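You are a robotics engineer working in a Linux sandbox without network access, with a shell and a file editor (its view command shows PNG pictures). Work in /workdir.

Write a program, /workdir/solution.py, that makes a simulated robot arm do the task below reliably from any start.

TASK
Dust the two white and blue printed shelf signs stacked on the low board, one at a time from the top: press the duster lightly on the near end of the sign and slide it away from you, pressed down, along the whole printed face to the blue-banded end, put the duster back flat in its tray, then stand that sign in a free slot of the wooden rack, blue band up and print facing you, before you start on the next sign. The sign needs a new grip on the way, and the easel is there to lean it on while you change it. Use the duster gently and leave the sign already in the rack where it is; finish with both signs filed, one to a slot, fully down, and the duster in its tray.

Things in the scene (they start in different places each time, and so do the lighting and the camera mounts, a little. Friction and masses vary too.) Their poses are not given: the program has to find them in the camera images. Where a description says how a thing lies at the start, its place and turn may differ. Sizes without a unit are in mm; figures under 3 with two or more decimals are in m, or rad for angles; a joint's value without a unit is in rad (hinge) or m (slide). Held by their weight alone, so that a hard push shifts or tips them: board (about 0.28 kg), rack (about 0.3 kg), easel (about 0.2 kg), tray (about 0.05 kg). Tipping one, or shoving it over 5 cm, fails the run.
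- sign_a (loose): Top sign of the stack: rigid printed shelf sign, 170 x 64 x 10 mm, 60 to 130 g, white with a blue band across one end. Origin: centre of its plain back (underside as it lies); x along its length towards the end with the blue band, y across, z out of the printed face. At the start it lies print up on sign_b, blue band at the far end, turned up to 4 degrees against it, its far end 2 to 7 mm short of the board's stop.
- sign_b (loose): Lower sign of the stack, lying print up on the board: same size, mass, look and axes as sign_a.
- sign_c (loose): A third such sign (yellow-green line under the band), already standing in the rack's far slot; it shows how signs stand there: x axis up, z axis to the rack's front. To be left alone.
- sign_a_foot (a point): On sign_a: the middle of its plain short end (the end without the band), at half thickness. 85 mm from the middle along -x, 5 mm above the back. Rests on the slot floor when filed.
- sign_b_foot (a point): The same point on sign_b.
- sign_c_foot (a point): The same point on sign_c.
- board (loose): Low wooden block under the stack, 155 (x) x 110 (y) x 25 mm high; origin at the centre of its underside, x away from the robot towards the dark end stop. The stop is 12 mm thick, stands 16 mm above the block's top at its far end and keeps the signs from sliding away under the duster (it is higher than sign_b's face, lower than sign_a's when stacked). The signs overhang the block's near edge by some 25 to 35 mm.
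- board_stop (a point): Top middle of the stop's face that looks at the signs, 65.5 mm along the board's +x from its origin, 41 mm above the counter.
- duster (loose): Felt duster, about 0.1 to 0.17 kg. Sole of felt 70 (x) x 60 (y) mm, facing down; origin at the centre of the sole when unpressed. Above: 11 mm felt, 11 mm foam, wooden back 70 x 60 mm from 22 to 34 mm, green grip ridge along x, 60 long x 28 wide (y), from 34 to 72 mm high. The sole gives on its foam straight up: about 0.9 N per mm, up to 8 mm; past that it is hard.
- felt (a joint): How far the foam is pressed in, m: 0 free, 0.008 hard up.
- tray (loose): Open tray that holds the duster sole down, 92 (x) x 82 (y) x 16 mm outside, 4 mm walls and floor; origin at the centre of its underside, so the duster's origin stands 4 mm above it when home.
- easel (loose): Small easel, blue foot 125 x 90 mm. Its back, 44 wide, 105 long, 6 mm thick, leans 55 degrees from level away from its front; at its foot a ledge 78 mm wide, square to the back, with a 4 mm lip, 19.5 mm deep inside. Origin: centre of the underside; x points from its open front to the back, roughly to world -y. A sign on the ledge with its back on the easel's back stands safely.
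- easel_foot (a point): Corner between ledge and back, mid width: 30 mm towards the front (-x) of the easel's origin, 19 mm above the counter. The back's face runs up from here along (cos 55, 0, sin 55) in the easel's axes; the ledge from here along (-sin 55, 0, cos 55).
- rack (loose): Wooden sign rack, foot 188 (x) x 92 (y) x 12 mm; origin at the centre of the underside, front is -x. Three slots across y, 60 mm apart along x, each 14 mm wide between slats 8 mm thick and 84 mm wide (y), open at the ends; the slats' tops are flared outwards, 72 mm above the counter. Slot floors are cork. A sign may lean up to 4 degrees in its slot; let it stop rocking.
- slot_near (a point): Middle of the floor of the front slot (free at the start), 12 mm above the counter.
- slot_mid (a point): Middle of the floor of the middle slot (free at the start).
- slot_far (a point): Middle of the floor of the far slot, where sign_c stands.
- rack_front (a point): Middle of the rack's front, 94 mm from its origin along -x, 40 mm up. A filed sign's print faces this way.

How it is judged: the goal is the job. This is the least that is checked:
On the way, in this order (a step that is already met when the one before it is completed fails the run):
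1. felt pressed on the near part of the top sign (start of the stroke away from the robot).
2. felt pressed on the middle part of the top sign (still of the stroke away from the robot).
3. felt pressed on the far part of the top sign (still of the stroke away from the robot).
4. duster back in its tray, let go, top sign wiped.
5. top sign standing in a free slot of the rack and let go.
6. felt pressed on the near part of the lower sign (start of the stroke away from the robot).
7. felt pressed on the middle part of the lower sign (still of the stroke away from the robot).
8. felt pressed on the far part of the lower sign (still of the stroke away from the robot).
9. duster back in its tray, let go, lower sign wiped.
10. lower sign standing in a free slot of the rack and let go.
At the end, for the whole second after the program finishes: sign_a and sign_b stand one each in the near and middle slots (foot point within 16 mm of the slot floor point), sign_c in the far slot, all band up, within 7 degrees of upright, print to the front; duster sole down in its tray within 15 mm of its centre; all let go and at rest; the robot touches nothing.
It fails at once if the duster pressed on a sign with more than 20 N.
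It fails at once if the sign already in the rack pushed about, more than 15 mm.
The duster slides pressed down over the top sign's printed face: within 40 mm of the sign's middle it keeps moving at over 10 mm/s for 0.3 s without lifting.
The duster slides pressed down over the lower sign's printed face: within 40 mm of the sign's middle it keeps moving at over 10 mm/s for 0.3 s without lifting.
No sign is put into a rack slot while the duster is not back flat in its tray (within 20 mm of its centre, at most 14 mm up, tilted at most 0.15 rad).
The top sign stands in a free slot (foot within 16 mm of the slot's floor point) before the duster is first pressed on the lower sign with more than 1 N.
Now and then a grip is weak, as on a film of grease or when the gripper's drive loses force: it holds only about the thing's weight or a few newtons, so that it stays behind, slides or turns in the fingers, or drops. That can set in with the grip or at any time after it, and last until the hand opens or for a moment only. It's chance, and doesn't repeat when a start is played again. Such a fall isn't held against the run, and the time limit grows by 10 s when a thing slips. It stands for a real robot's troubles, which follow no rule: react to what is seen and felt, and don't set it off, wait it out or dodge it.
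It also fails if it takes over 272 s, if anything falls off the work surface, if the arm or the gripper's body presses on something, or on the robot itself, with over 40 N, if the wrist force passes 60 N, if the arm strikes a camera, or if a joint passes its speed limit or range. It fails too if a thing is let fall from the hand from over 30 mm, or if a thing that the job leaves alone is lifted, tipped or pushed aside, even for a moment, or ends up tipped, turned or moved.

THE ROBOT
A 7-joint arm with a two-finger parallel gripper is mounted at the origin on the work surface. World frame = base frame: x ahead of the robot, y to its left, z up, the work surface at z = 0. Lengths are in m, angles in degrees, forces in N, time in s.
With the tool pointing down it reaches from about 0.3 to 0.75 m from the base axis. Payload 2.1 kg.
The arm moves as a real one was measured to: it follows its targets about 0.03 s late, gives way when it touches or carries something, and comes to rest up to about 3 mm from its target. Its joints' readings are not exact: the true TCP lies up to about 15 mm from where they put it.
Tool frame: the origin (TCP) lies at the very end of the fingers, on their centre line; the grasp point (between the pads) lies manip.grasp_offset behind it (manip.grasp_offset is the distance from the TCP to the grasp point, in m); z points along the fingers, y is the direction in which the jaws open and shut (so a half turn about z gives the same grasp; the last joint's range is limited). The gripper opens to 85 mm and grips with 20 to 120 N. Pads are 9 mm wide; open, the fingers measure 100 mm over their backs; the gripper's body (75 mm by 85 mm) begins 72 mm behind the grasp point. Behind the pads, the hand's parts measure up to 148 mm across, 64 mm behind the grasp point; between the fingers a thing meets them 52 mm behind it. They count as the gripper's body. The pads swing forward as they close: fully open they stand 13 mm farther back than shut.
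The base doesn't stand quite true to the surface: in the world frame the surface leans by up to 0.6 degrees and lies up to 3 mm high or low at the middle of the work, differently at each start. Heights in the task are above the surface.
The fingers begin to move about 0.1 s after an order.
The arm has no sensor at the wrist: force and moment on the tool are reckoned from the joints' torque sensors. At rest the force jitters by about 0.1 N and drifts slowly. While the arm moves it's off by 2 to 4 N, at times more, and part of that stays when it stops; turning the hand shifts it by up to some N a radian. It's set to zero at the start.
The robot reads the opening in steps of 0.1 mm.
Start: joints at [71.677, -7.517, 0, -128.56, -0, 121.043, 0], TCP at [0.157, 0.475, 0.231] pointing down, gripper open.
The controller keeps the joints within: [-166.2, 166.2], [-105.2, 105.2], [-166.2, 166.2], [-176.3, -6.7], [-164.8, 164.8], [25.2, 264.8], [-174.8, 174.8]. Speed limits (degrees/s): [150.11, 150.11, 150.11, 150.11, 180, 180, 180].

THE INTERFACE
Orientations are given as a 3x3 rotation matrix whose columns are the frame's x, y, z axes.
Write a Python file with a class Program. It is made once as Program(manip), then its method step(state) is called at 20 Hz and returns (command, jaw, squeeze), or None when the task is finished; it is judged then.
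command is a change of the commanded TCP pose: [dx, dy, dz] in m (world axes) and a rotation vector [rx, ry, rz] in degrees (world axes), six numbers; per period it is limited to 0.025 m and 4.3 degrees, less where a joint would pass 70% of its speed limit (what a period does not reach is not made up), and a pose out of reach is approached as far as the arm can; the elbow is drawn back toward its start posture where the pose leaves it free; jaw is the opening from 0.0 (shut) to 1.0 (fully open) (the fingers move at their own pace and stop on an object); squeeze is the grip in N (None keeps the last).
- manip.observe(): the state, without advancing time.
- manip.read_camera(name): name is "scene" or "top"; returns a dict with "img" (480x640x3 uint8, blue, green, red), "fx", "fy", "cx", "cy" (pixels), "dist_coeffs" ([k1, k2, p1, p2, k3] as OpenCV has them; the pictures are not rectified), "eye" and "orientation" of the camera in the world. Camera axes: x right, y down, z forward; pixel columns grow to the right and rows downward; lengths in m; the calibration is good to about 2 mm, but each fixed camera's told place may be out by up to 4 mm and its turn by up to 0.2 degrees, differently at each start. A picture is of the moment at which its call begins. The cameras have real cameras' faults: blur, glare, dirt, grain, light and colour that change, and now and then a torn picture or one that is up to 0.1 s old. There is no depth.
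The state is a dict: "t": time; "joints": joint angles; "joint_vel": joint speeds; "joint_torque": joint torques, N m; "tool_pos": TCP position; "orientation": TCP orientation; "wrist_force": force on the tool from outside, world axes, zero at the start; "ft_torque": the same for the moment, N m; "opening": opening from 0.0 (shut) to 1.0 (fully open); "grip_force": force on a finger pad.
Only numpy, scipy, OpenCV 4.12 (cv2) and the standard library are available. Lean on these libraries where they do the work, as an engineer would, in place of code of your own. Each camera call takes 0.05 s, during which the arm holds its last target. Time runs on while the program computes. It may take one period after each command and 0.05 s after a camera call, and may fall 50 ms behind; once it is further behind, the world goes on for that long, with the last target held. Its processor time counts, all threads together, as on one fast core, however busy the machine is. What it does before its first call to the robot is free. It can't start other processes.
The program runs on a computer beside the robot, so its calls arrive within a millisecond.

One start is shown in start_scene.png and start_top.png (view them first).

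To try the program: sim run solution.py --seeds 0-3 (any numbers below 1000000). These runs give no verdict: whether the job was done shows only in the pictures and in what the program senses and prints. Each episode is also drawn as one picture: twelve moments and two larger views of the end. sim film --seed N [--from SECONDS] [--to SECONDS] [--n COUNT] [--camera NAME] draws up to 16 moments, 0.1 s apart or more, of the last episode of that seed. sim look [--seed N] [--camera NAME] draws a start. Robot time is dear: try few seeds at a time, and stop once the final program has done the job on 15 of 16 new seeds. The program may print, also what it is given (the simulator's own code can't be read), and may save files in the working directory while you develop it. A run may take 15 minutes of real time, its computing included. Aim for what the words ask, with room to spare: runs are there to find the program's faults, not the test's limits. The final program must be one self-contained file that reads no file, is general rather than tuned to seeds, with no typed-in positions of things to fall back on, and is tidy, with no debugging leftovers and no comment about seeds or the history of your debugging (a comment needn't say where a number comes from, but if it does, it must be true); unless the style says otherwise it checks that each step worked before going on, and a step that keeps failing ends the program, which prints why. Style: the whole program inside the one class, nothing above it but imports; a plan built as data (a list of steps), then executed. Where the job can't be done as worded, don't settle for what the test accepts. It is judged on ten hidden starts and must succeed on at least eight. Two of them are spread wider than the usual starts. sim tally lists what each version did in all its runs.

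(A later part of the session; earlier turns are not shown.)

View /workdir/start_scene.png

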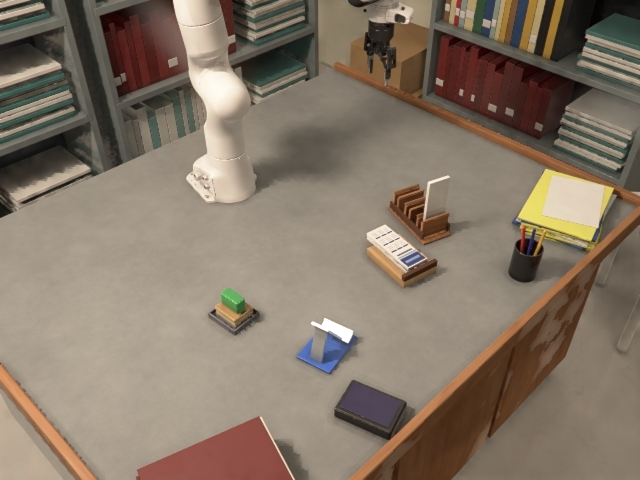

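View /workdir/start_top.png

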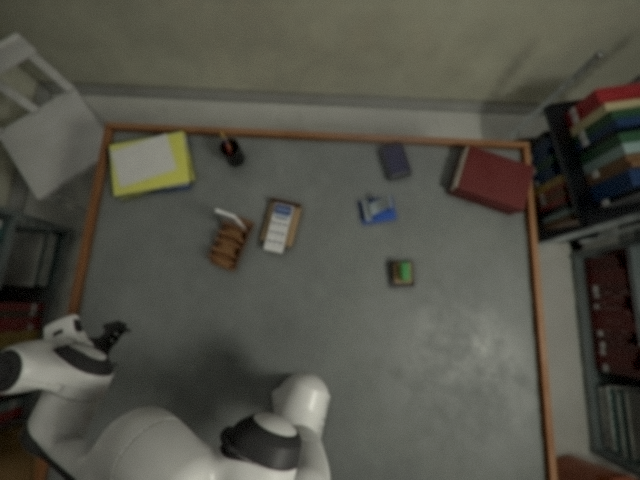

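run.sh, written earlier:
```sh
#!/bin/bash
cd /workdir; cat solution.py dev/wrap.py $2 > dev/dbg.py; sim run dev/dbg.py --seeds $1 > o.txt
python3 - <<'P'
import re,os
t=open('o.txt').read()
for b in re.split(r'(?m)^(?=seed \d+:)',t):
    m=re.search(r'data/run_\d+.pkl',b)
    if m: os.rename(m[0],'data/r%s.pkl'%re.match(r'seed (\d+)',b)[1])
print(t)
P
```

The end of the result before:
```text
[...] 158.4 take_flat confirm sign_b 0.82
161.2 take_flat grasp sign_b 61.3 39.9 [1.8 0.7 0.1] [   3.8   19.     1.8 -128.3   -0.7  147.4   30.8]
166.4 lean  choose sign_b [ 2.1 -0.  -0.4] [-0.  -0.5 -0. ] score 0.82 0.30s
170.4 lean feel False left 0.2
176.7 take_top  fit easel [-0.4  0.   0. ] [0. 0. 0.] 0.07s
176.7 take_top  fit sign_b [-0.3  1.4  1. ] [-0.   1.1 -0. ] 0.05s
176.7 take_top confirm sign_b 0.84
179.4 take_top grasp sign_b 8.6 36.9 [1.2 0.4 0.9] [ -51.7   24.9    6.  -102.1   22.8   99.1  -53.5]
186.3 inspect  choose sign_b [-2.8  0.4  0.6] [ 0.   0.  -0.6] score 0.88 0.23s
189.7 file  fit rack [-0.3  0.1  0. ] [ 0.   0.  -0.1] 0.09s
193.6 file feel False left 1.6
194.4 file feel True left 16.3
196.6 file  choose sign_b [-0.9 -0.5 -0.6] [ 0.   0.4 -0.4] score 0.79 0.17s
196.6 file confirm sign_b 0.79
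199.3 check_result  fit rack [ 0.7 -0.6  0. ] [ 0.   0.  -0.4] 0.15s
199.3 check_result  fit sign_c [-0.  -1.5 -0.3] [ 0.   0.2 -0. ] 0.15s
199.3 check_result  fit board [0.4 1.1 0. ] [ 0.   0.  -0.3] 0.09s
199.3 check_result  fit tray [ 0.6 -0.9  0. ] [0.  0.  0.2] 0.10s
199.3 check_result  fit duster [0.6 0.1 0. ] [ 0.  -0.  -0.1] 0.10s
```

```bash
cd /workdir && sed -i 's/< 0.004, "the duster slid/< 0.0055, "the duster slid/' solution.py && awk 'length>120{print FNR": "length}' solution.py; md5sum solution.py; sim run solution.py --seeds 600-603 | tee y1.txt | grep -v "s  calibration at\|s  survey\|s  dusting\|s  filing\|drawn\|printed\|finish:"
```

```text
a8f97419d0e5cf9a07f39402a4ad679a  solution.py
seed 600: ran (171.6 s, 11.55 s of it while the program computed)
  peaks (forces smoothed over 0.04 s; joint_speed as a share of its limit): {'wrist_N': 7.7, 'joint_speed': 0.67}
     57.3 s  Trouble: the grip is weak.
    Both signs are dusted and filed.
seed 601: ran (164.56 s, 12.51 s of it while the program computed)
  peaks (forces smoothed over 0.04 s; joint_speed as a share of its limit): {'wrist_N': 7.51, 'joint_speed': 0.53}
    Both signs are dusted and filed.
seed 602: ran (169.24 s, 11.69 s of it while the program computed)
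  peaks (forces smoothed over 0.04 s; joint_speed as a share of its limit): {'wrist_N': 8.92, 'joint_speed': 0.56}
    Both signs are dusted and filed.
seed 603: ran (165.21 s, 11.66 s of it while the program computed)
  peaks (forces smoothed over 0.04 s; joint_speed as a share of its limit): {'wrist_N': 8.57, 'joint_speed': 0.53}
    Both signs are dusted and filed.
4 run
```

```bash
cd /workdir && sim run solution.py --seeds 604-607 | tee y2.txt | grep -v "s  calibration at\|s  survey\|s  dusting\|s  filing\|drawn\|printed\|finish:"
```

```text
seed 604: ran (169.04 s, 12.09 s of it while the program computed)
  peaks (forces smoothed over 0.04 s; joint_speed as a share of its limit): {'wrist_N': 8.1, 'joint_speed': 0.62}
     76.0 s  Trouble: the grip is weak.
    Both signs are dusted and filed.
seed 605: ran (167.82 s, 12.53 s of it while the program computed)
  peaks (forces smoothed over 0.04 s; joint_speed as a share of its limit): {'wrist_N': 8.6, 'joint_speed': 0.55}
    Both signs are dusted and filed.
seed 606: ran (171.22 s, 12.87 s of it while the program computed)
  peaks (forces smoothed over 0.04 s; joint_speed as a share of its limit): {'wrist_N': 7.48, 'joint_speed': 0.55}
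    Both signs are dusted and filed.
seed 607: ran (168.68 s, 12.33 s of it while the program computed)
  peaks (forces smoothed over 0.04 s; joint_speed as a share of its limit): {'wrist_N': 7.32, 'joint_speed': 0.53}
    Both signs are dusted and filed.
4 run
```

```bash
cd /workdir && sim run solution.py --seeds 608-611 | tee y3.txt | grep -v "s  calibration at\|s  survey\|s  dusting\|s  filing\|drawn\|printed\|finish:"
```

```text
seed 608: ran (188.53 s, 20.98 s of it while the program computed)
  peaks (forces smoothed over 0.04 s; joint_speed as a share of its limit): {'wrist_N': 8.28, 'joint_speed': 0.52}
    128.5 s  Trouble: the grip is weak.
    173.3 s  Trouble: the sign_b is not where it should be.
    Both signs are dusted and filed.
seed 609: ran (175.93 s, 12.98 s of it while the program computed)
  peaks (forces smoothed over 0.04 s; joint_speed as a share of its limit): {'wrist_N': 9.2, 'joint_speed': 0.55}
    Both signs are dusted and filed.
seed 610: ran (16.08 s, 3.18 s of it while the program computed)
  peaks (forces smoothed over 0.04 s; joint_speed as a share of its limit): {'wrist_N': 1.52, 'joint_speed': 0.21}
      7.8 s  Trouble: the hand is not in sight.
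     10.1 s  Trouble: the hand is not in sight.
     12.3 s  Trouble: the hand is not in sight.
    Giving up: 'touch down' failed 4 times; the last time, the hand is not in sight.
seed 611: ran (172.02 s, 12.37 s of it while the program computed)
  peaks (forces smoothed over 0.04 s; joint_speed as a share of its limit): {'wrist_N': 7.8, 'joint_speed': 0.54}
    Both signs are dusted and filed.
4 run
```

View /workdir/pics/show.png

```bash
cd /workdir && grep drawn y3.txt; sed -n '/seed 608: ran/,/seed 609: ran/p' y3.txt | tail -9; cp pics/film_*_610.png pics/a.png; cp pics/film_*_608.png pics/b.png; cat > dev/one.py <<'P'


_Dbg = Program
class Program(_Dbg):
    TRIES=1
    def build_plan(s):
        return super().build_plan()[:2]
    def agreement(s,V,b,n,soften=0):
        r=super().agreement(V,b,n,soften)
        if n=='hand':
            print('   hand',round(float(r),2),(b[n][1]-s.tool())[:3,3]*1000)
            _pk.dump((V[0],dict(s.things),s.state,s.calibration,s.top_shift,s.first_views,s.manip.read_camera('scene')['img']),open('data/hand.pkl','wb'))
        return r
P
dev/run.sh 610 dev/one.py
```

View /workdir/pics/a.png

View /workdir/pics/b.png

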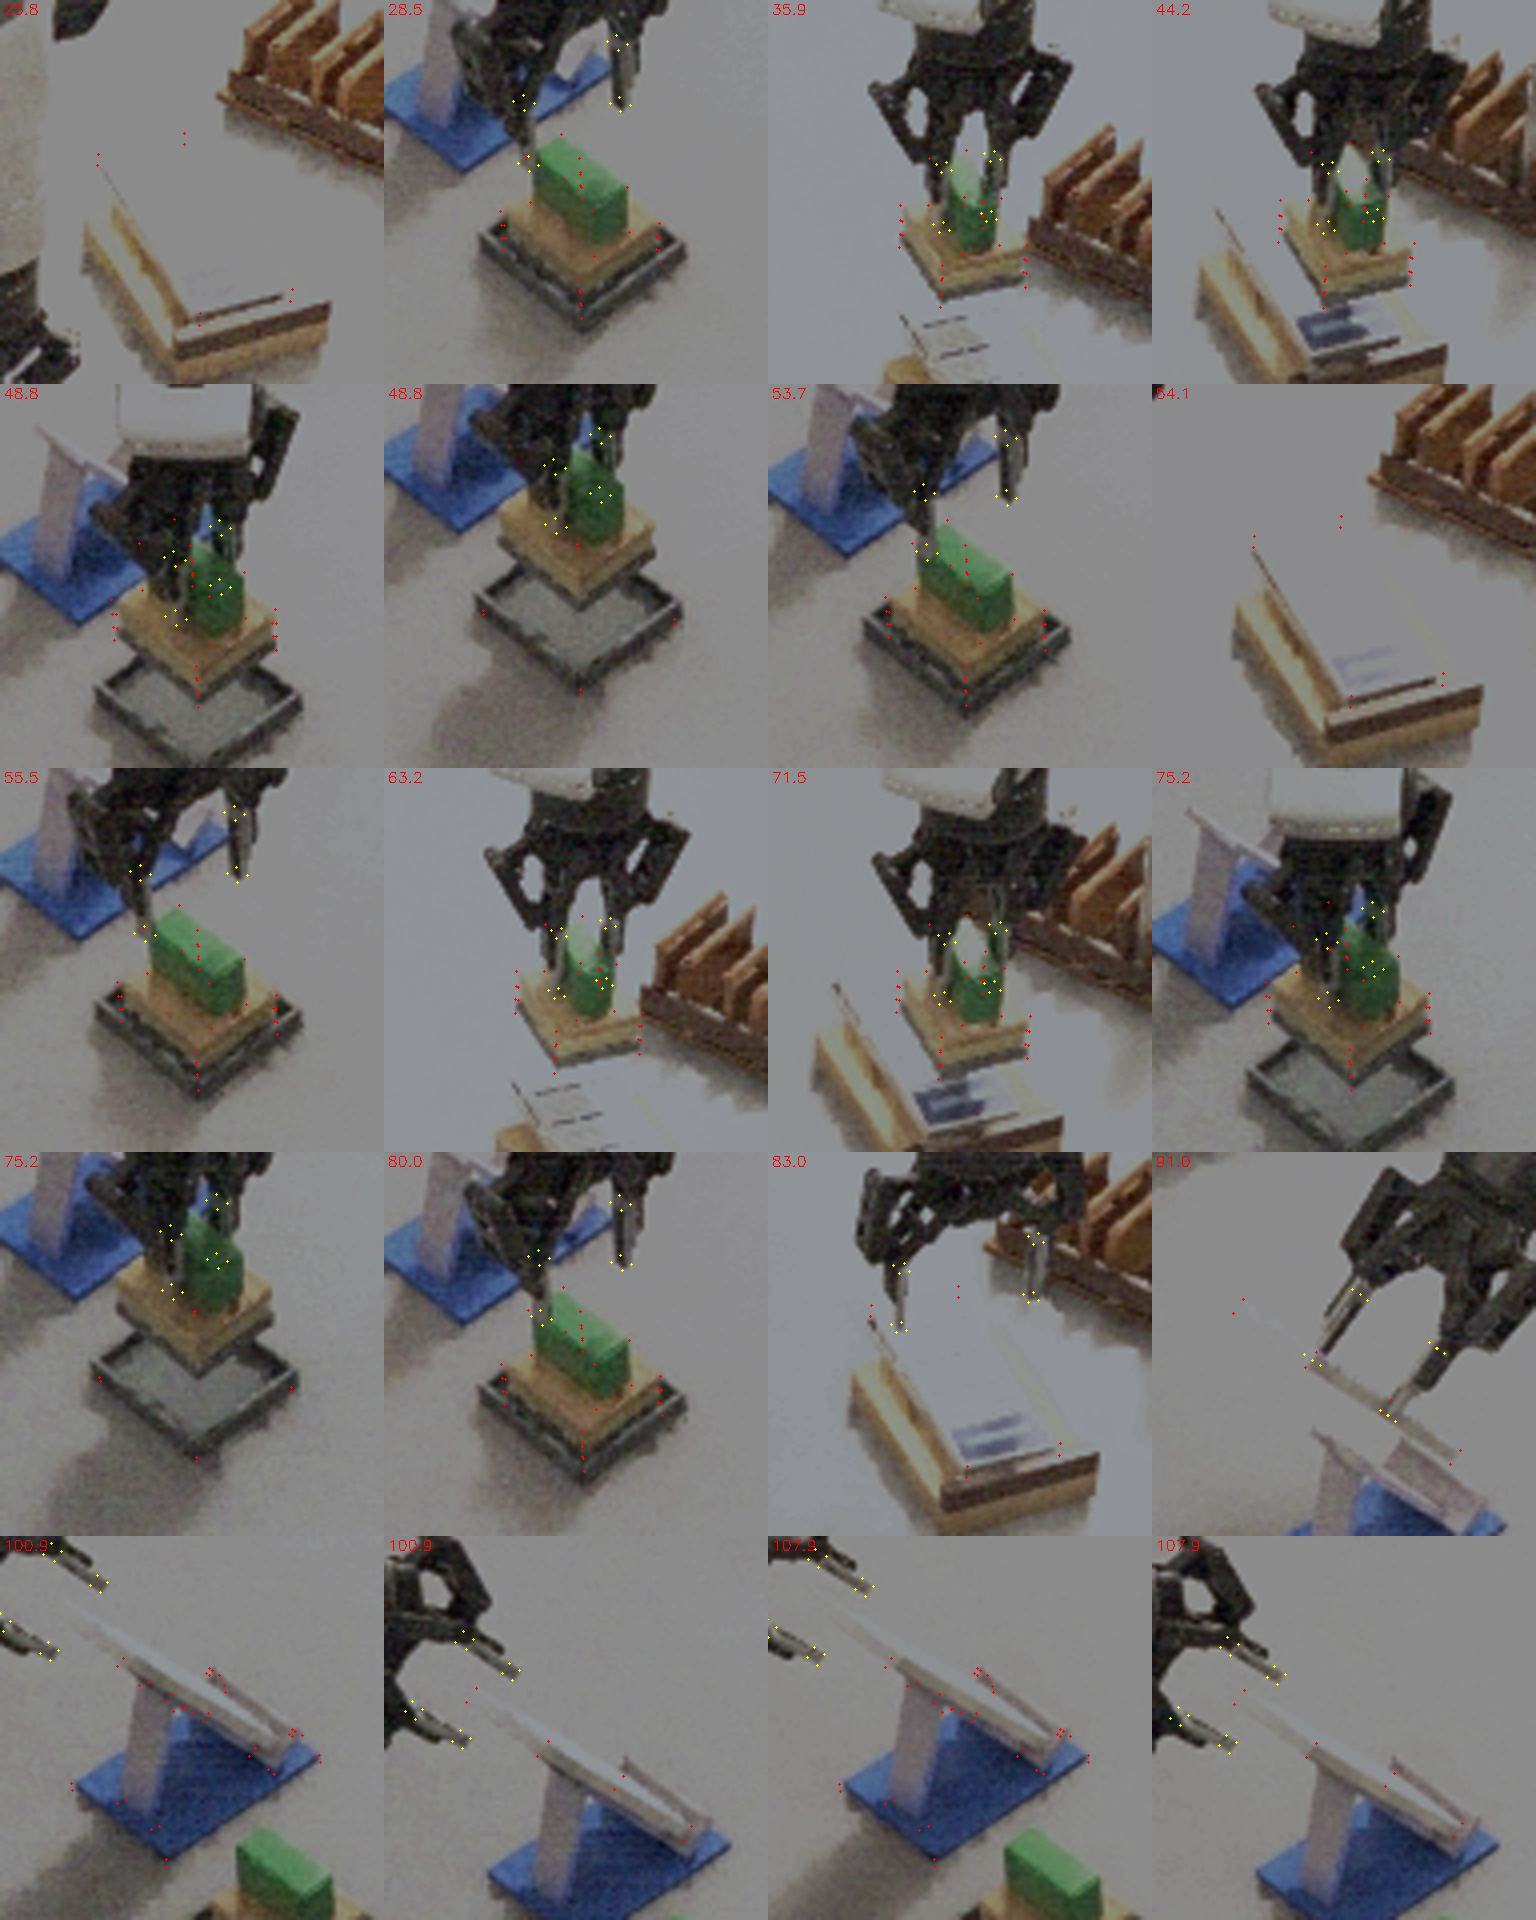

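```text
seed 608 drawn, picture: /workdir/pics/film_181_608.png
seed 609 drawn, picture: /workdir/pics/film_181_609.png
seed 610 drawn, picture: /workdir/pics/film_181_610.png
seed 611 drawn, picture: /workdir/pics/film_181_611.png
    134.7 s  filing sign_b: lean the sign on the easel
    146.7 s  filing sign_b: take the sign by its top
    155.0 s  filing sign_b: see how the sign sits in the fingers
    162.1 s  filing sign_b: stand the sign in the rack
    173.3 s  Trouble: the sign_b is not where it should be.
    174.6 s  filing sign_b: find the sign
    176.9 s  finish: check the result
    Both signs are dusted and filed.
seed 609: ran (175.93 s, 12.98 s of it while the program computed)
seed 610: ran (9.62 s, 2.92 s of it while the program computed)
  peaks (forces smoothed over 0.04 s; joint_speed as a share of its limit): {'wrist_N': 1.52, 'joint_speed': 0.21}
  printed:
      0.0 s  survey: find the things
      0.1 s  calibration at the rack: touch down
       hand 0.48 [-4.7 -3.4 -0.5]
       hand 0.32 [ -9.6 -13.7  -0.3]
    Giving up: 'touch down' failed 1 times; the last time, the hand is not in sight.
    data/run_1799225934041078377.pkl
seed 610 drawn, picture: /workdir/pics/film_182_610.png
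1 run
```

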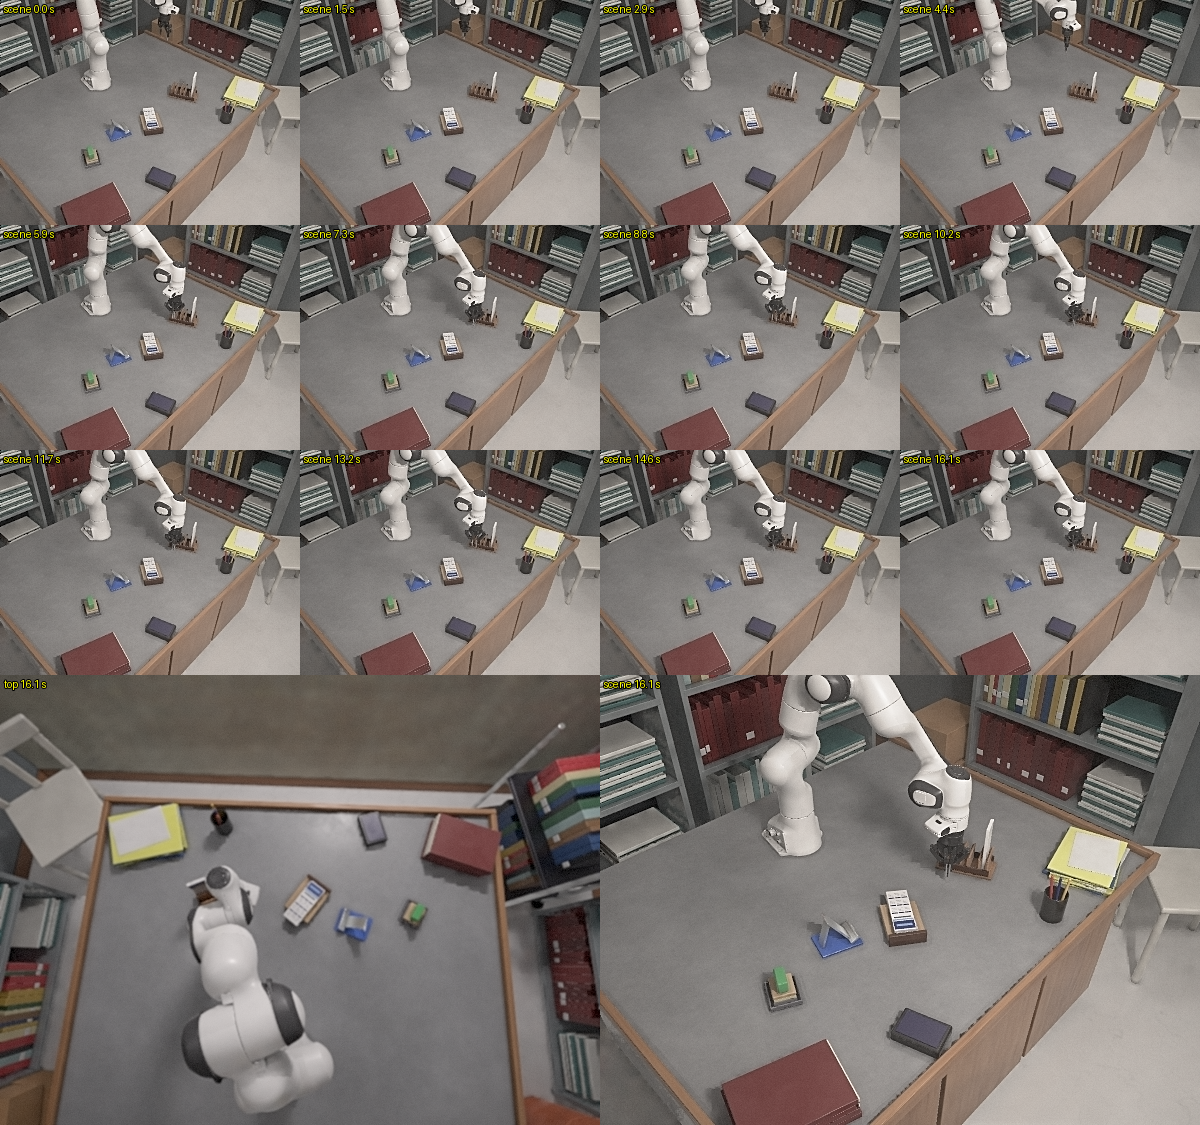

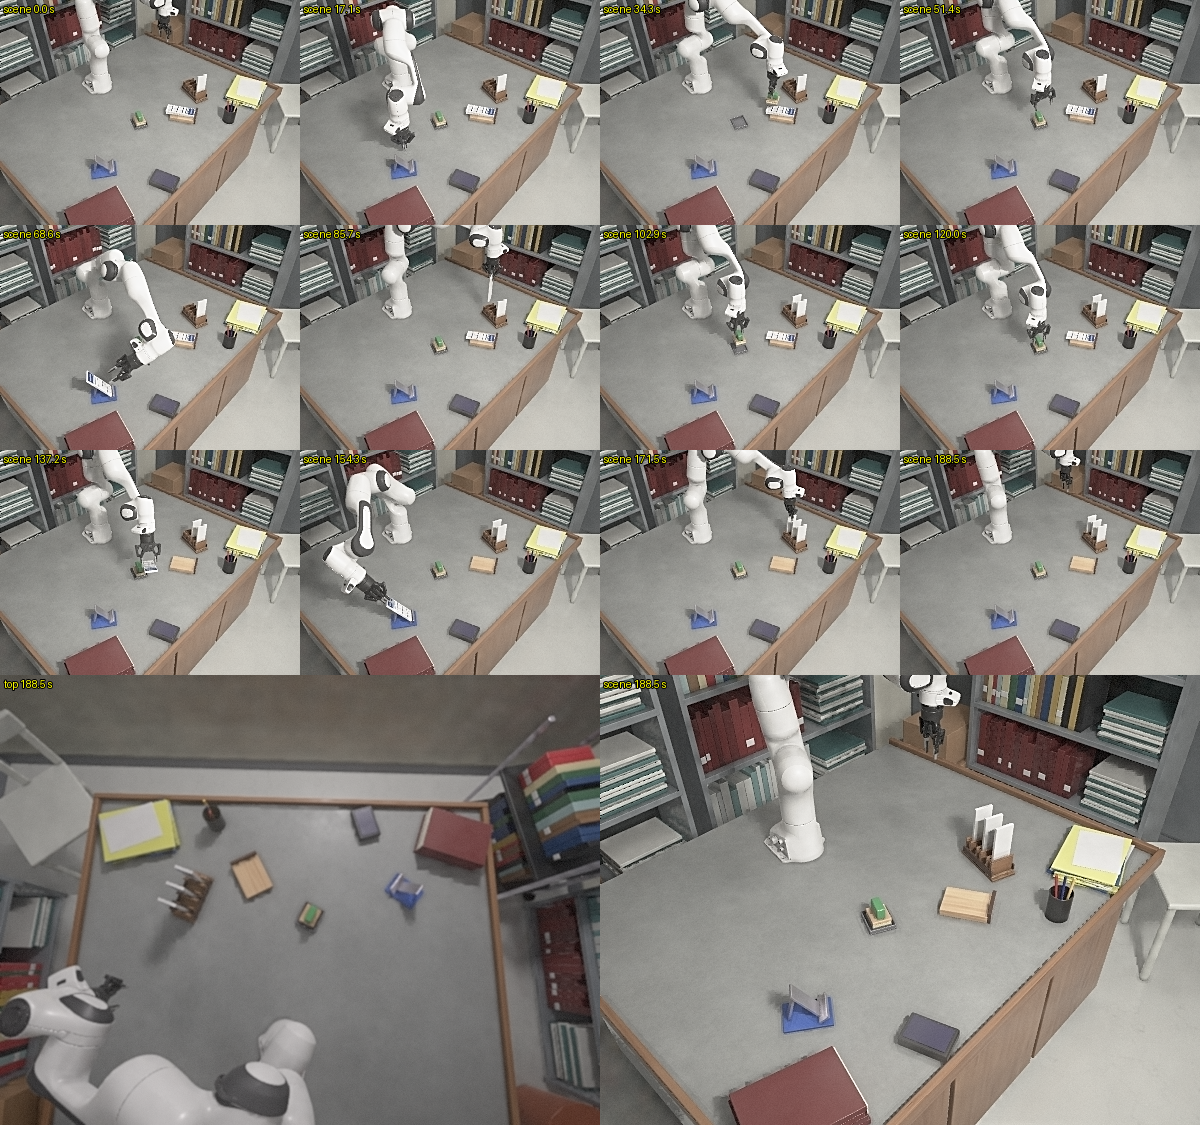

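```bash
cd /workdir && PYTHONPATH=dev python3 - <<'P'
from ed import *
edit("np.arange(0, 0.3, 0.02)[:, None, None]\n        free &= (self.skyline(sight, 0.07) < sight[..., 2] + 0.06).all(0)\n        return grid[free][np.linalg.norm(grid[free] - centre, axis=1).argmin()]",
'''np.arange(-0.3, 0.3, 0.02)[:, None, None]
        in_line = self.skyline(sight, 0.06) > np.maximum(sight[..., 2] + 0.06, 0)
        behind = sight[..., 2] < 0
        free &= ~(in_line & ~behind).any(0)
        for spot in self.visited:
            free &= np.linalg.norm(grid - spot, axis=1) > 0.05
        cost = np.linalg.norm(grid - centre, axis=1) + 0.08 * (in_line & behind).any(0)  # best on a plain background
        return grid[free][cost[free].argmin()]''')
edit("        sight = self.first_views[0].eye - grid\n        sight = grid + sight / np.linalg.norm(sight, axis=1, keepdims=True) * np.arange","        sight = self.first_views[0].eye - grid\n        sight /= np.linalg.norm(sight, axis=1, keepdims=True)\n        sight = grid + sight * np.arange")
edit('"""The bare place nearest to a thing, on the robot\'s side,','"""A new bare place near a thing, on the robot\'s side,')
edit("        self.sightings = []\n","        self.sightings = []\n        self.visited = []  # places tried for the calibration\n")
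edit("        towards = self.first_views[0].eye - spot\n","        self.visited.append(spot)\n        towards = self.first_views[0].eye - spot\n")
edit('''        else:
            self.require(not doubt, "the hand is not in sight")
''','''        self.require(self.sightings, "the hand is not in sight")
''')
P
awk 'length>120{print FNR": "length}' solution.py; python3 dev/t3.py | grep -o "\]\[[0-9]*, [0-9]*, [0-9]*\]\[0, 0, 0, 0\]\|FAIL.*\|NOSPOT.*" | sed 's/\[0, 0, 0, 0\]//' | tr '\n' ' '
cat > dev/pitch4.py <<'P'
import pickle,numpy as np,sys,copy
sys.path.insert(0,'.')
from solution import Program
from itertools import product
from multiprocessing import Pool
def one(s):
    p=Program(None); p.top_shift=np.ones(2); o=[]
    log,fits,_,out=pickle.load(open(f'data/r{s}.pkl','rb'))
    for t,V,b0,b1,sl,held in fits:
        if held and held!='duster' and held in sl and b0[held][1][2,0]<.87:
            v=copy.copy(V[0]); v.image=(v.image.astype(np.float32)-100)/60
            m,before=b0[held]; pads=b0['hand'][1]@p.pose((0,0,-.01))
            e=v.eye-before[:3,3]; face=(before[:3,2]@e)/np.linalg.norm(e)
            def run(pose,sl):
                b={**b0,held:(m,pose)}; p.refine([v],b,{held:sl},(1.5,1.5,1,1,0,0,0,0))
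                return round(float(p.agreement([v],b,held)),2),int(1000*np.linalg.norm(p.corners(m,b[held][1])-p.corners(m,before),axis=2).max())
            f=run(before,(4,.5,1,0,3,0))
            hyp=lambda d,a:pads@p.pose(pitch=a)@np.linalg.inv(pads)@before@p.pose((d,0,0))
            H=sorted([hyp(d,a) for d,a in product(np.arange(-.072,.02,.012),(0,-10,10,-22,22,-35,35))],key=lambda h:-p.agreement([v],{**b0,held:(m,h)},held,1.5))
            o.append('%4s %4d face %.2f firm %s %s'%(s,t,face,f,[run(h,(6,1,6,.7,7.7,.7)) for h in H[:5]]))
    return '\n'.join(o)
print('\n'.join(Pool(4).map(one,sys.argv[1:])))
P
echo; OMP_NUM_THREADS=1 python3 dev/pitch4.py 8 20 21 22 23 100 101 102 103 210 302 411 524 | sort -k4 -n
```

```text
][123, 119, 113] ][124, 117, 117] ][139, 119, 116] ][118, 118, 109] ][133, 118, 116] ][156, 121, 122] ][125, 127, 114] ][123, 119, 124] ][162, 120, 117] ][134, 119, 115] ][121, 117, 116] ][153, 121, 118] ][151, 124, 109] ][149, 121, 109] ][134, 116, 118] ][159, 130, 112] ][151, 122, 144] ][147, 117, 112] ][152, 119, 109] ][156, 120, 115] ][161, 194, 116] ][154, 120, 116] ][131, 116, 113] ][135, 132, 111] ][150, 134, 119] ][150, 121, 109] ][160, 122, 106] ][149, 118, 175] ][156, 125, 111] ][159, 121, 114] ][158, 121, 115] ][151, 139, 116] ][135, 133, 109] ][147, 120, 115] ][163, 121, 118] ][155, 122, 109] ][156, 118, 117] ][149, 120, 115] ][145, 117, 108] ][157, 118, 107] ][120, 129, 118] ][159, 119, 115] ][154, 121, 116] ][129, 121, 110] ][154, 118, 171] ][161, 117, 106] ][150, 134, 115] ][134, 136, 109] ][161, 117, 111] ][153, 118, 118] ][160, 131, 111] ][133, 124, 123] ][149, 122, 119] ][159, 125, 111] ][132, 125, 122] ][135, 125, 110] ][126, 128, 113] ][132, 115, 112] ][144, 119, 117] ][147, 127, 108] ][142, 119, 114] ][157, 119, 113] ][131, 129, 107] ][146, 118, 116] ][160, 140, 122] ][150, 127, 111] ][136, 117, 118] ][156, 132, 108] ][161, 121, 118] ][156, 128, 111] ][158, 143, 139] ][156, 120, 116] ][156, 135, 130] ][161, 143, 113] ][156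, 130, 106] ][147, 139, 108] ][161, 122, 108] ][157, 117, 120] ][123, 121, 116] ][148, 119, 110] ][139, 137, 118] 
   8   33 face -0.08 firm (0.88, 0) [(0.88, 0), (0.88, 4), (0.88, 4), (0.77, 14), (0.41, 39)]
   8   75 face -0.08 firm (0.83, 1) [(0.84, 1), (0.78, 7), (0.84, 3), (0.77, 11), (0.49, 39)]
 102   77 face -0.02 firm (0.95, 7) [(0.81, 26), (0.6, 18), (0.86, 10), (0.74, 24), (0.64, 39)]
 102  142 face -0.02 firm (0.92, 2) [(0.86, 13), (0.94, 8), (0.78, 17), (0.74, 26), (0.7, 38)]
 524  166 face 0.01 firm (0.81, 2) [(0.81, 2), (0.78, 10), (0.74, 7), (0.69, 70), (0.6, 66)]
 524   90 face 0.02 firm (0.84, 1) [(0.84, 1), (0.78, 10), (0.79, 6), (0.77, 86), (0.58, 66)]
  21   61 face 0.05 firm (0.96, 0) [(0.96, 0), (0.95, 5), (0.92, 7), (0.93, 19), (0.9, 31)]
  21  128 face 0.05 firm (0.94, 1) [(0.94, 1), (0.9, 7), (0.93, 3), (0.91, 15), (0.88, 29)]
  22   60 face 0.07 firm (0.93, 1) [(0.93, 1), (0.93, 4), (0.85, 9), (0.86, 16), (0.78, 31)]
  22  125 face 0.08 firm (0.93, 0) [(0.93, 1), (0.93, 1), (0.84, 10), (0.86, 12), (0.8, 27)]
  23   67 face 0.10 firm (0.97, 1) [(0.98, 2), (0.98, 2), (0.94, 8), (0.94, 11), (0.85, 27)]
  23  133 face 0.10 firm (0.97, 1) [(0.98, 1), (0.97, 2), (0.93, 8), (0.93, 10), (0.84, 29)]
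 103   64 face 0.12 firm (0.9, 0) [(0.9, 1), (0.82, 8), (0.85, 8), (0.73, 20), (0.68, 33)]
 103  131 face 0.13 firm (0.87, 1) [(0.87, 1), (0.84, 7), (0.76, 8), (0.67, 22), (0.63, 34)]
 100   62 face 0.17 firm (0.89, 0) [(0.89, 1), (0.86, 6), (0.85, 5), (0.63, 21), (0.69, 34)]
 100  129 face 0.17 firm (0.88, 0) [(0.89, 1), (0.89, 3), (0.77, 9), (0.66, 23), (0.7, 35)]
  20   62 face 0.26 firm (0.94, 2) [(0.94, 2), (0.71, 32), (0.71, 77), (0.71, 24), (0.67, 45)]
  20  135 face 0.26 firm (0.89, 5) [(0.89, 5), (0.58, 61), (0.57, 72), (0.61, 25), (0.65, 16)]
 210   35 face 0.32 firm (0.89, 1) [(0.9, 1), (0.74, 10), (0.9, 1), (0.55, 35), (0.5, 64)]
 210   81 face 0.32 firm (0.89, 2) [(0.89, 2), (0.74, 11), (0.89, 1), (0.49, 64), (0.54, 35)]
 302   38 face 0.32 firm (0.9, 1) [(0.91, 1), (0.55, 37), (0.65, 21), (0.87, 3), (0.57, 42)]
 302   82 face 0.32 firm (0.89, 1) [(0.9, 1), (0.54, 37), (0.64, 20), (0.85, 3), (0.56, 43)]
 411   61 face 0.32 firm (0.89, 1) [(0.89, 1), (0.62, 9), (0.69, 18), (0.89, 2), (0.57, 34)]
 411  143 face 0.32 firm (0.9, 2) [(0.9, 2), (0.63, 8), (0.68, 17), (0.9, 3), (0.46, 28)]
 101   63 face 0.54 firm (0.89, 0) [(0.89, 2), (0.71, 11), (0.56, 8), (0.61, 34), (0.49, 65)]
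 101  130 face 0.54 firm (0.89, 0) [(0.89, 1), (0.7, 11), (0.55, 10), (0.58, 34), (0.53, 65)]
```

```bash
cd /workdir && md5sum solution.py; sim run solution.py --seeds 610,700-703 | tee z1.txt | grep -v "s  calibration at\|s  survey\|s  dusting\|s  filing\|drawn\|printed\|finish:"
```

```text
e100c9aba854982f5ee7dc5c2a41e54d  solution.py
seed 610: ran (189.34 s, 12.89 s of it while the program computed)
  peaks (forces smoothed over 0.04 s; joint_speed as a share of its limit): {'wrist_N': 9.19, 'joint_speed': 0.53}
     32.5 s  Trouble: the grip is weak.
     39.7 s  Trouble: the grip is weak.
    144.6 s  Trouble: the grip is weak.
    Both signs are dusted and filed.
seed 700: ran (179.38 s, 20.73 s of it while the program computed)
  peaks (forces smoothed over 0.04 s; joint_speed as a share of its limit): {'wrist_N': 9.2, 'joint_speed': 0.55}
    164.8 s  Trouble: the sign_b is not where it should be.
    Both signs are dusted and filed.
seed 701: ran (166.32 s, 11.38 s of it while the program computed)
  peaks (forces smoothed over 0.04 s; joint_speed as a share of its limit): {'wrist_N': 8.13, 'joint_speed': 0.58}
    Both signs are dusted and filed.
seed 702: ran (175.06 s, 12.56 s of it while the program computed)
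  peaks (forces smoothed over 0.04 s; joint_speed as a share of its limit): {'wrist_N': 8.56, 'joint_speed': 0.56}
    Both signs are dusted and filed.
seed 703: ran (167.35 s, 13.45 s of it while the program computed)
  peaks (forces smoothed over 0.04 s; joint_speed as a share of its limit): {'wrist_N': 8.38, 'joint_speed': 0.52}
    Both signs are dusted and filed.
5 run
```

```bash
cd /workdir && sim run solution.py --seeds 704-707 | tee z2.txt | grep -v "s  calibration at\|s  survey\|s  dusting\|s  filing\|drawn\|printed\|finish:"
```

```text
seed 704: ran (170.78 s, 12.98 s of it while the program computed)
  peaks (forces smoothed over 0.04 s; joint_speed as a share of its limit): {'wrist_N': 8.87, 'joint_speed': 0.56}
    Both signs are dusted and filed.
seed 705: ran (167.12 s, 12.07 s of it while the program computed)
  peaks (forces smoothed over 0.04 s; joint_speed as a share of its limit): {'wrist_N': 10.28, 'joint_speed': 0.56}
    Both signs are dusted and filed.
seed 706: ran (165.82 s, 12.32 s of it while the program computed)
  peaks (forces smoothed over 0.04 s; joint_speed as a share of its limit): {'wrist_N': 7.68, 'joint_speed': 0.54}
    Both signs are dusted and filed.
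seed 707: ran (164.19 s, 11.94 s of it while the program computed)
  peaks (forces smoothed over 0.04 s; joint_speed as a share of its limit): {'wrist_N': 8.63, 'joint_speed': 0.52}
    Both signs are dusted and filed.
4 run
```

```bash
cd /workdir && sim run solution.py --seeds 708-711 | tee z3.txt | grep -v "s  calibration at\|s  survey\|s  dusting\|s  filing\|drawn\|printed\|finish:"
```

```text
seed 708: ran (163.32 s, 12.12 s of it while the program computed)
  peaks (forces smoothed over 0.04 s; joint_speed as a share of its limit): {'wrist_N': 10.04, 'joint_speed': 0.56}
    Both signs are dusted and filed.
seed 709: ran (174.24 s, 12.34 s of it while the program computed)
  peaks (forces smoothed over 0.04 s; joint_speed as a share of its limit): {'wrist_N': 9.12, 'joint_speed': 0.53}
    Both signs are dusted and filed.
seed 710: ran (169.6 s, 12.0 s of it while the program computed)
  peaks (forces smoothed over 0.04 s; joint_speed as a share of its limit): {'wrist_N': 8.33, 'joint_speed': 0.62}
    Both signs are dusted and filed.
seed 711: ran (173.22 s, 11.62 s of it while the program computed)
  peaks (forces smoothed over 0.04 s; joint_speed as a share of its limit): {'wrist_N': 10.94, 'joint_speed': 0.64}
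     78.3 s  Trouble: the grip is weak.
    Both signs are dusted and filed.
4 run
```

```bash
cd /workdir && sim run solution.py --seeds 712-715 | tee z4.txt | grep -v "s  calibration at\|s  survey\|s  dusting\|s  filing\|drawn\|printed\|finish:"; python3 dev/ends.py 700 715
```

View /workdir/pics/ends.png

```text
seed 712: ran (169.04 s, 12.59 s of it while the program computed)
  peaks (forces smoothed over 0.04 s; joint_speed as a share of its limit): {'wrist_N': 7.71, 'joint_speed': 0.56}
    Both signs are dusted and filed.
seed 713: ran (165.69 s, 11.89 s of it while the program computed)
  peaks (forces smoothed over 0.04 s; joint_speed as a share of its limit): {'wrist_N': 8.61, 'joint_speed': 0.52}
    Both signs are dusted and filed.
seed 714: ran (162.98 s, 11.88 s of it while the program computed)
  peaks (forces smoothed over 0.04 s; joint_speed as a share of its limit): {'wrist_N': 7.89, 'joint_speed': 0.55}
    Both signs are dusted and filed.
seed 715: ran (180.52 s, 12.53 s of it while the program computed)
  peaks (forces smoothed over 0.04 s; joint_speed as a share of its limit): {'wrist_N': 7.84, 'joint_speed': 0.56}
     77.7 s  Trouble: the grip is weak.
    154.4 s  Trouble: the grip is weak.
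    Both signs are dusted and filed.
4 run
```

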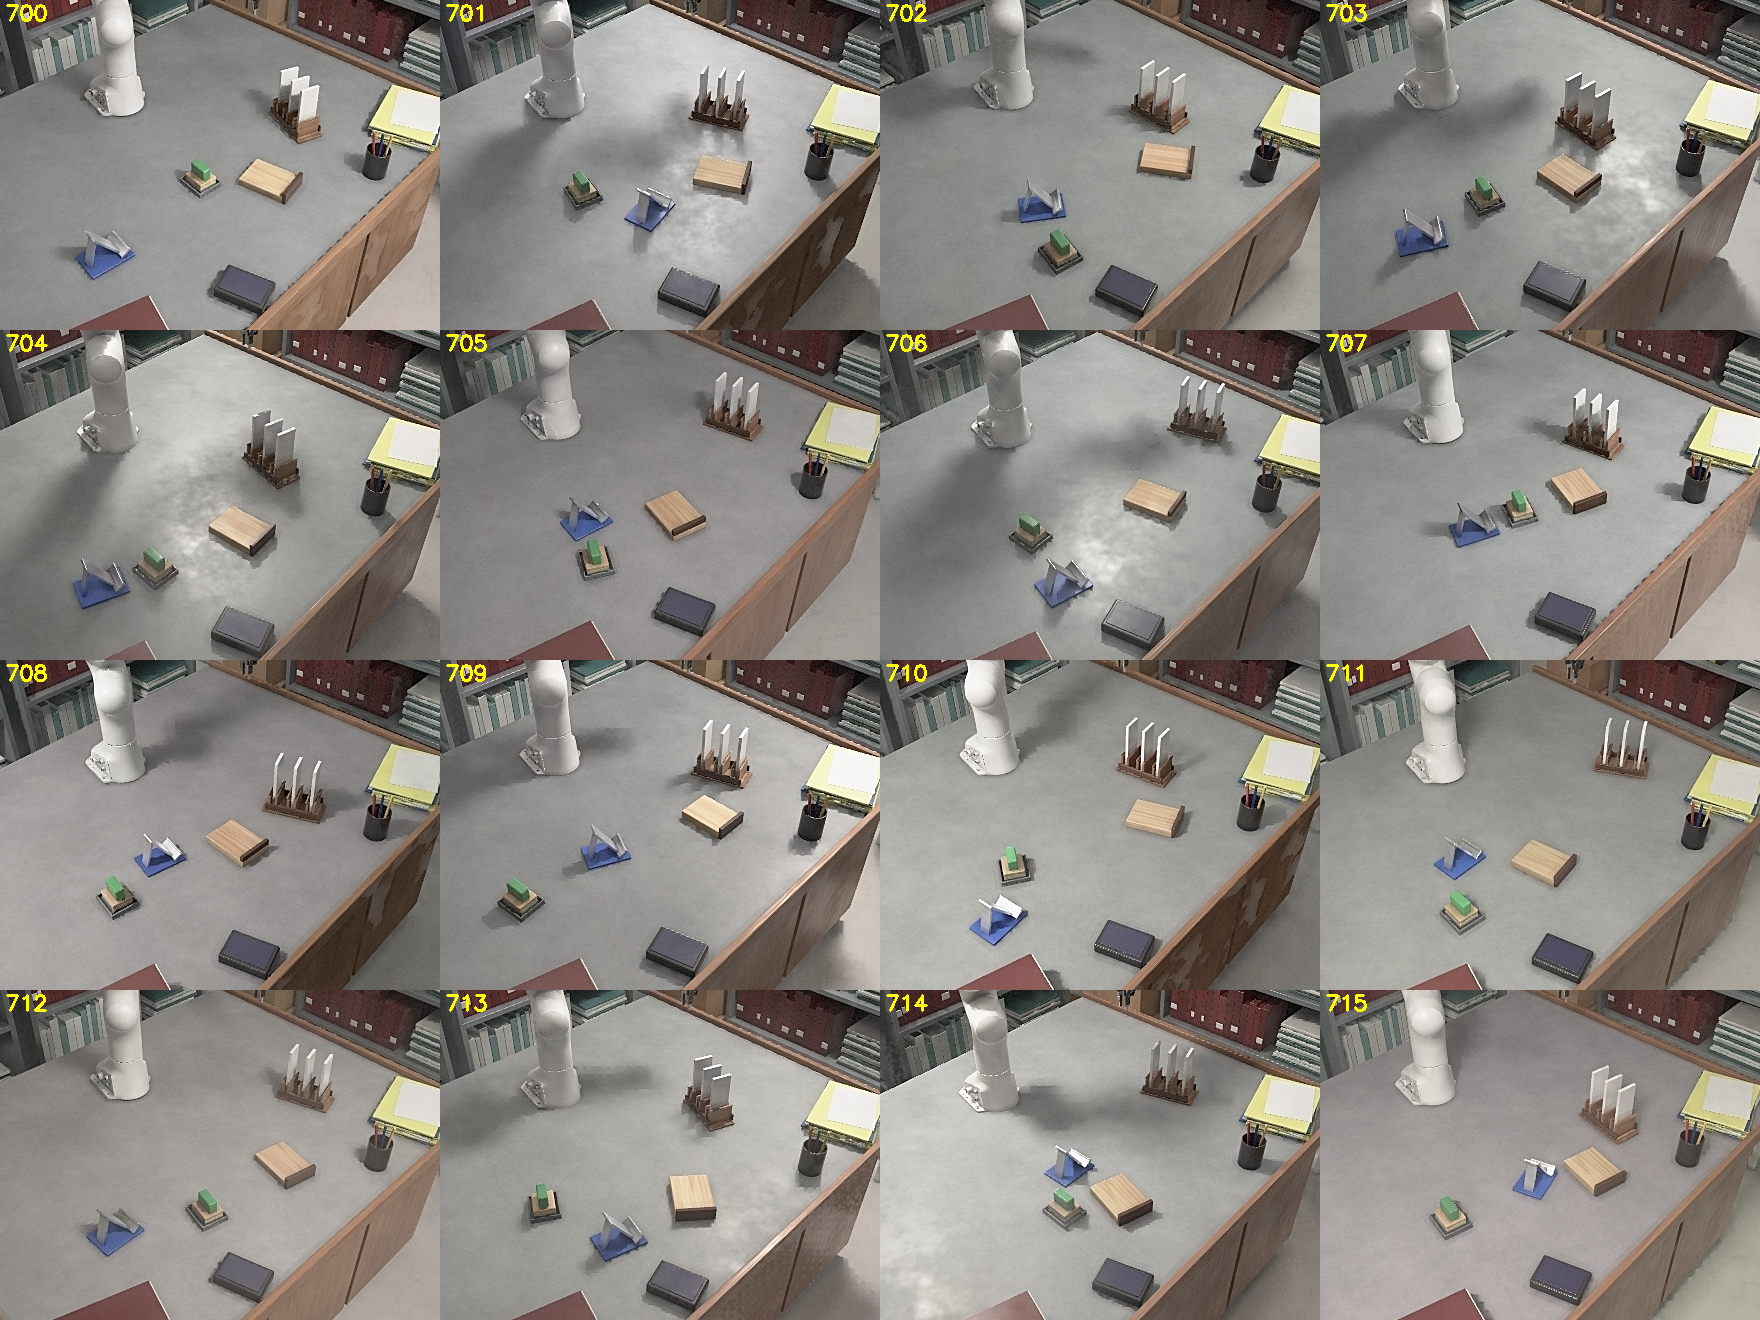

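```bash
cd /workdir && md5sum solution.py; sim tally | tail -25; grep -n -i "seed\|open(\|pickle\|debug" solution.py; python3 - <<'P'
import ast,glob,cv2,numpy as np,os
print([type(n).__name__ for n in ast.parse(open('solution.py').read()).body])
T=[cv2.resize(cv2.imread(max(glob.glob(f'pics/film_*_{s}.png'),key=os.path.getmtime))[675+140:675+310,110:280],None,fx=2.4,fy=2.4,interpolation=cv2.INTER_CUBIC) for s in (701,708,710,711)]
cv2.imwrite('pics/a.png',np.hstack(T))
P
```

View /workdir/pics/a.png

```text
e100c9aba854982f5ee7dc5c2a41e54d  solution.py
versions 1-15: 130 runs
version 16, dev/dbg.py: 2 runs, on seeds 3-4; peak wrist force 9 N, highest fall 0 mm, largest shift of a thing to be left alone 0 mm
version 17, solution.py: 12 runs, on seeds 200-211; peak wrist force 10 N, highest fall 0 mm, largest shift of a thing to be left alone 7 mm
version 18, dev/dbg.py: 1 runs, on seeds 210; peak wrist force 9 N, highest fall 0 mm, largest shift of a thing to be left alone 1 mm
version 19, solution.py: 4 runs, on seeds 210,300-302; peak wrist force 10 N, highest fall 0 mm, largest shift of a thing to be left alone 2 mm
version 20, dev/dbg.py: 1 runs, on seeds 302; peak wrist force 9 N, highest fall 0 mm, largest shift of a thing to be left alone 0 mm
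version 21, dev/dbg.py: 2 runs, on seeds 21,302; peak wrist force 9 N, highest fall 29 mm, largest shift of a thing to be left alone 1 mm
version 22, dev/dbg.py: 3 runs, on seeds 8,210,302; peak wrist force 9 N, highest fall 0 mm, largest shift of a thing to be left alone 3 mm
version 23, solution.py: 12 runs, on seeds 400-411; peak wrist force 9 N, highest fall 0 mm, largest shift of a thing to be left alone 3 mm
version 24, dev/dbg.py: 2 runs, on seeds 411,524; peak wrist force 9 N, highest fall 0 mm, largest shift of a thing to be left alone 1 mm
version 25, solution.py: 12 runs, on seeds 600-611; peak wrist force 9 N, highest fall 0 mm, largest shift of a thing to be left alone 4 mm
version 26, dev/dbg.py: 1 runs, on seeds 610; peak wrist force 2 N, highest fall 0 mm, largest shift of a thing to be left alone 0 mm
version 27, solution.py as it stands: 17 runs, on seeds 610,700-715; peak wrist force 11 N, highest fall 1 mm, largest shift of a thing to be left alone 3 mm
['ImportFrom', 'ImportFrom', 'ImportFrom', 'Import', 'Import', 'ImportFrom', 'ImportFrom', 'ClassDef']
```

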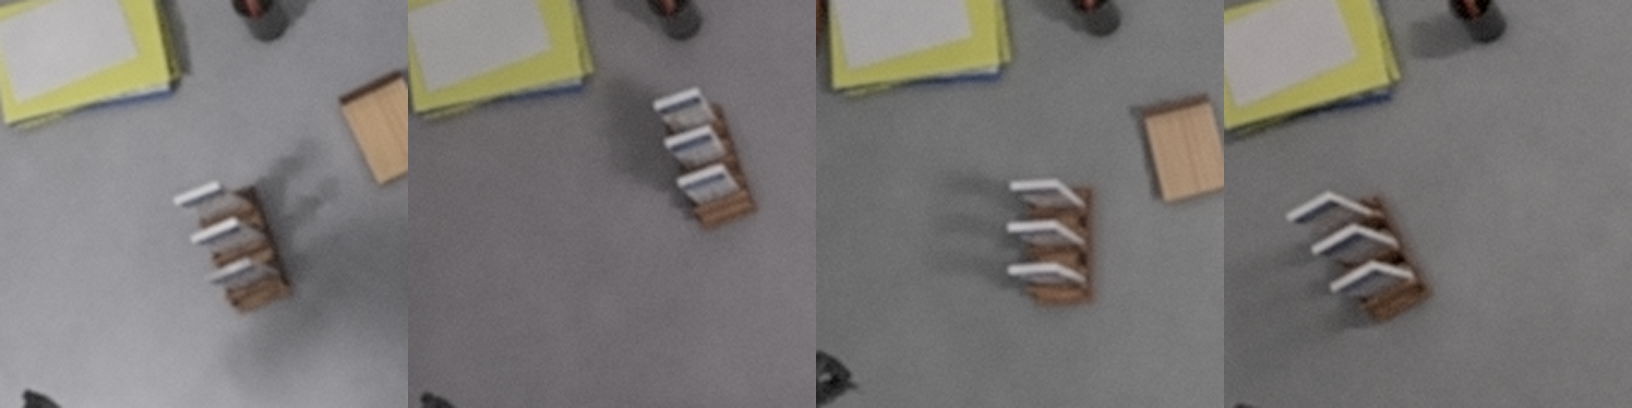

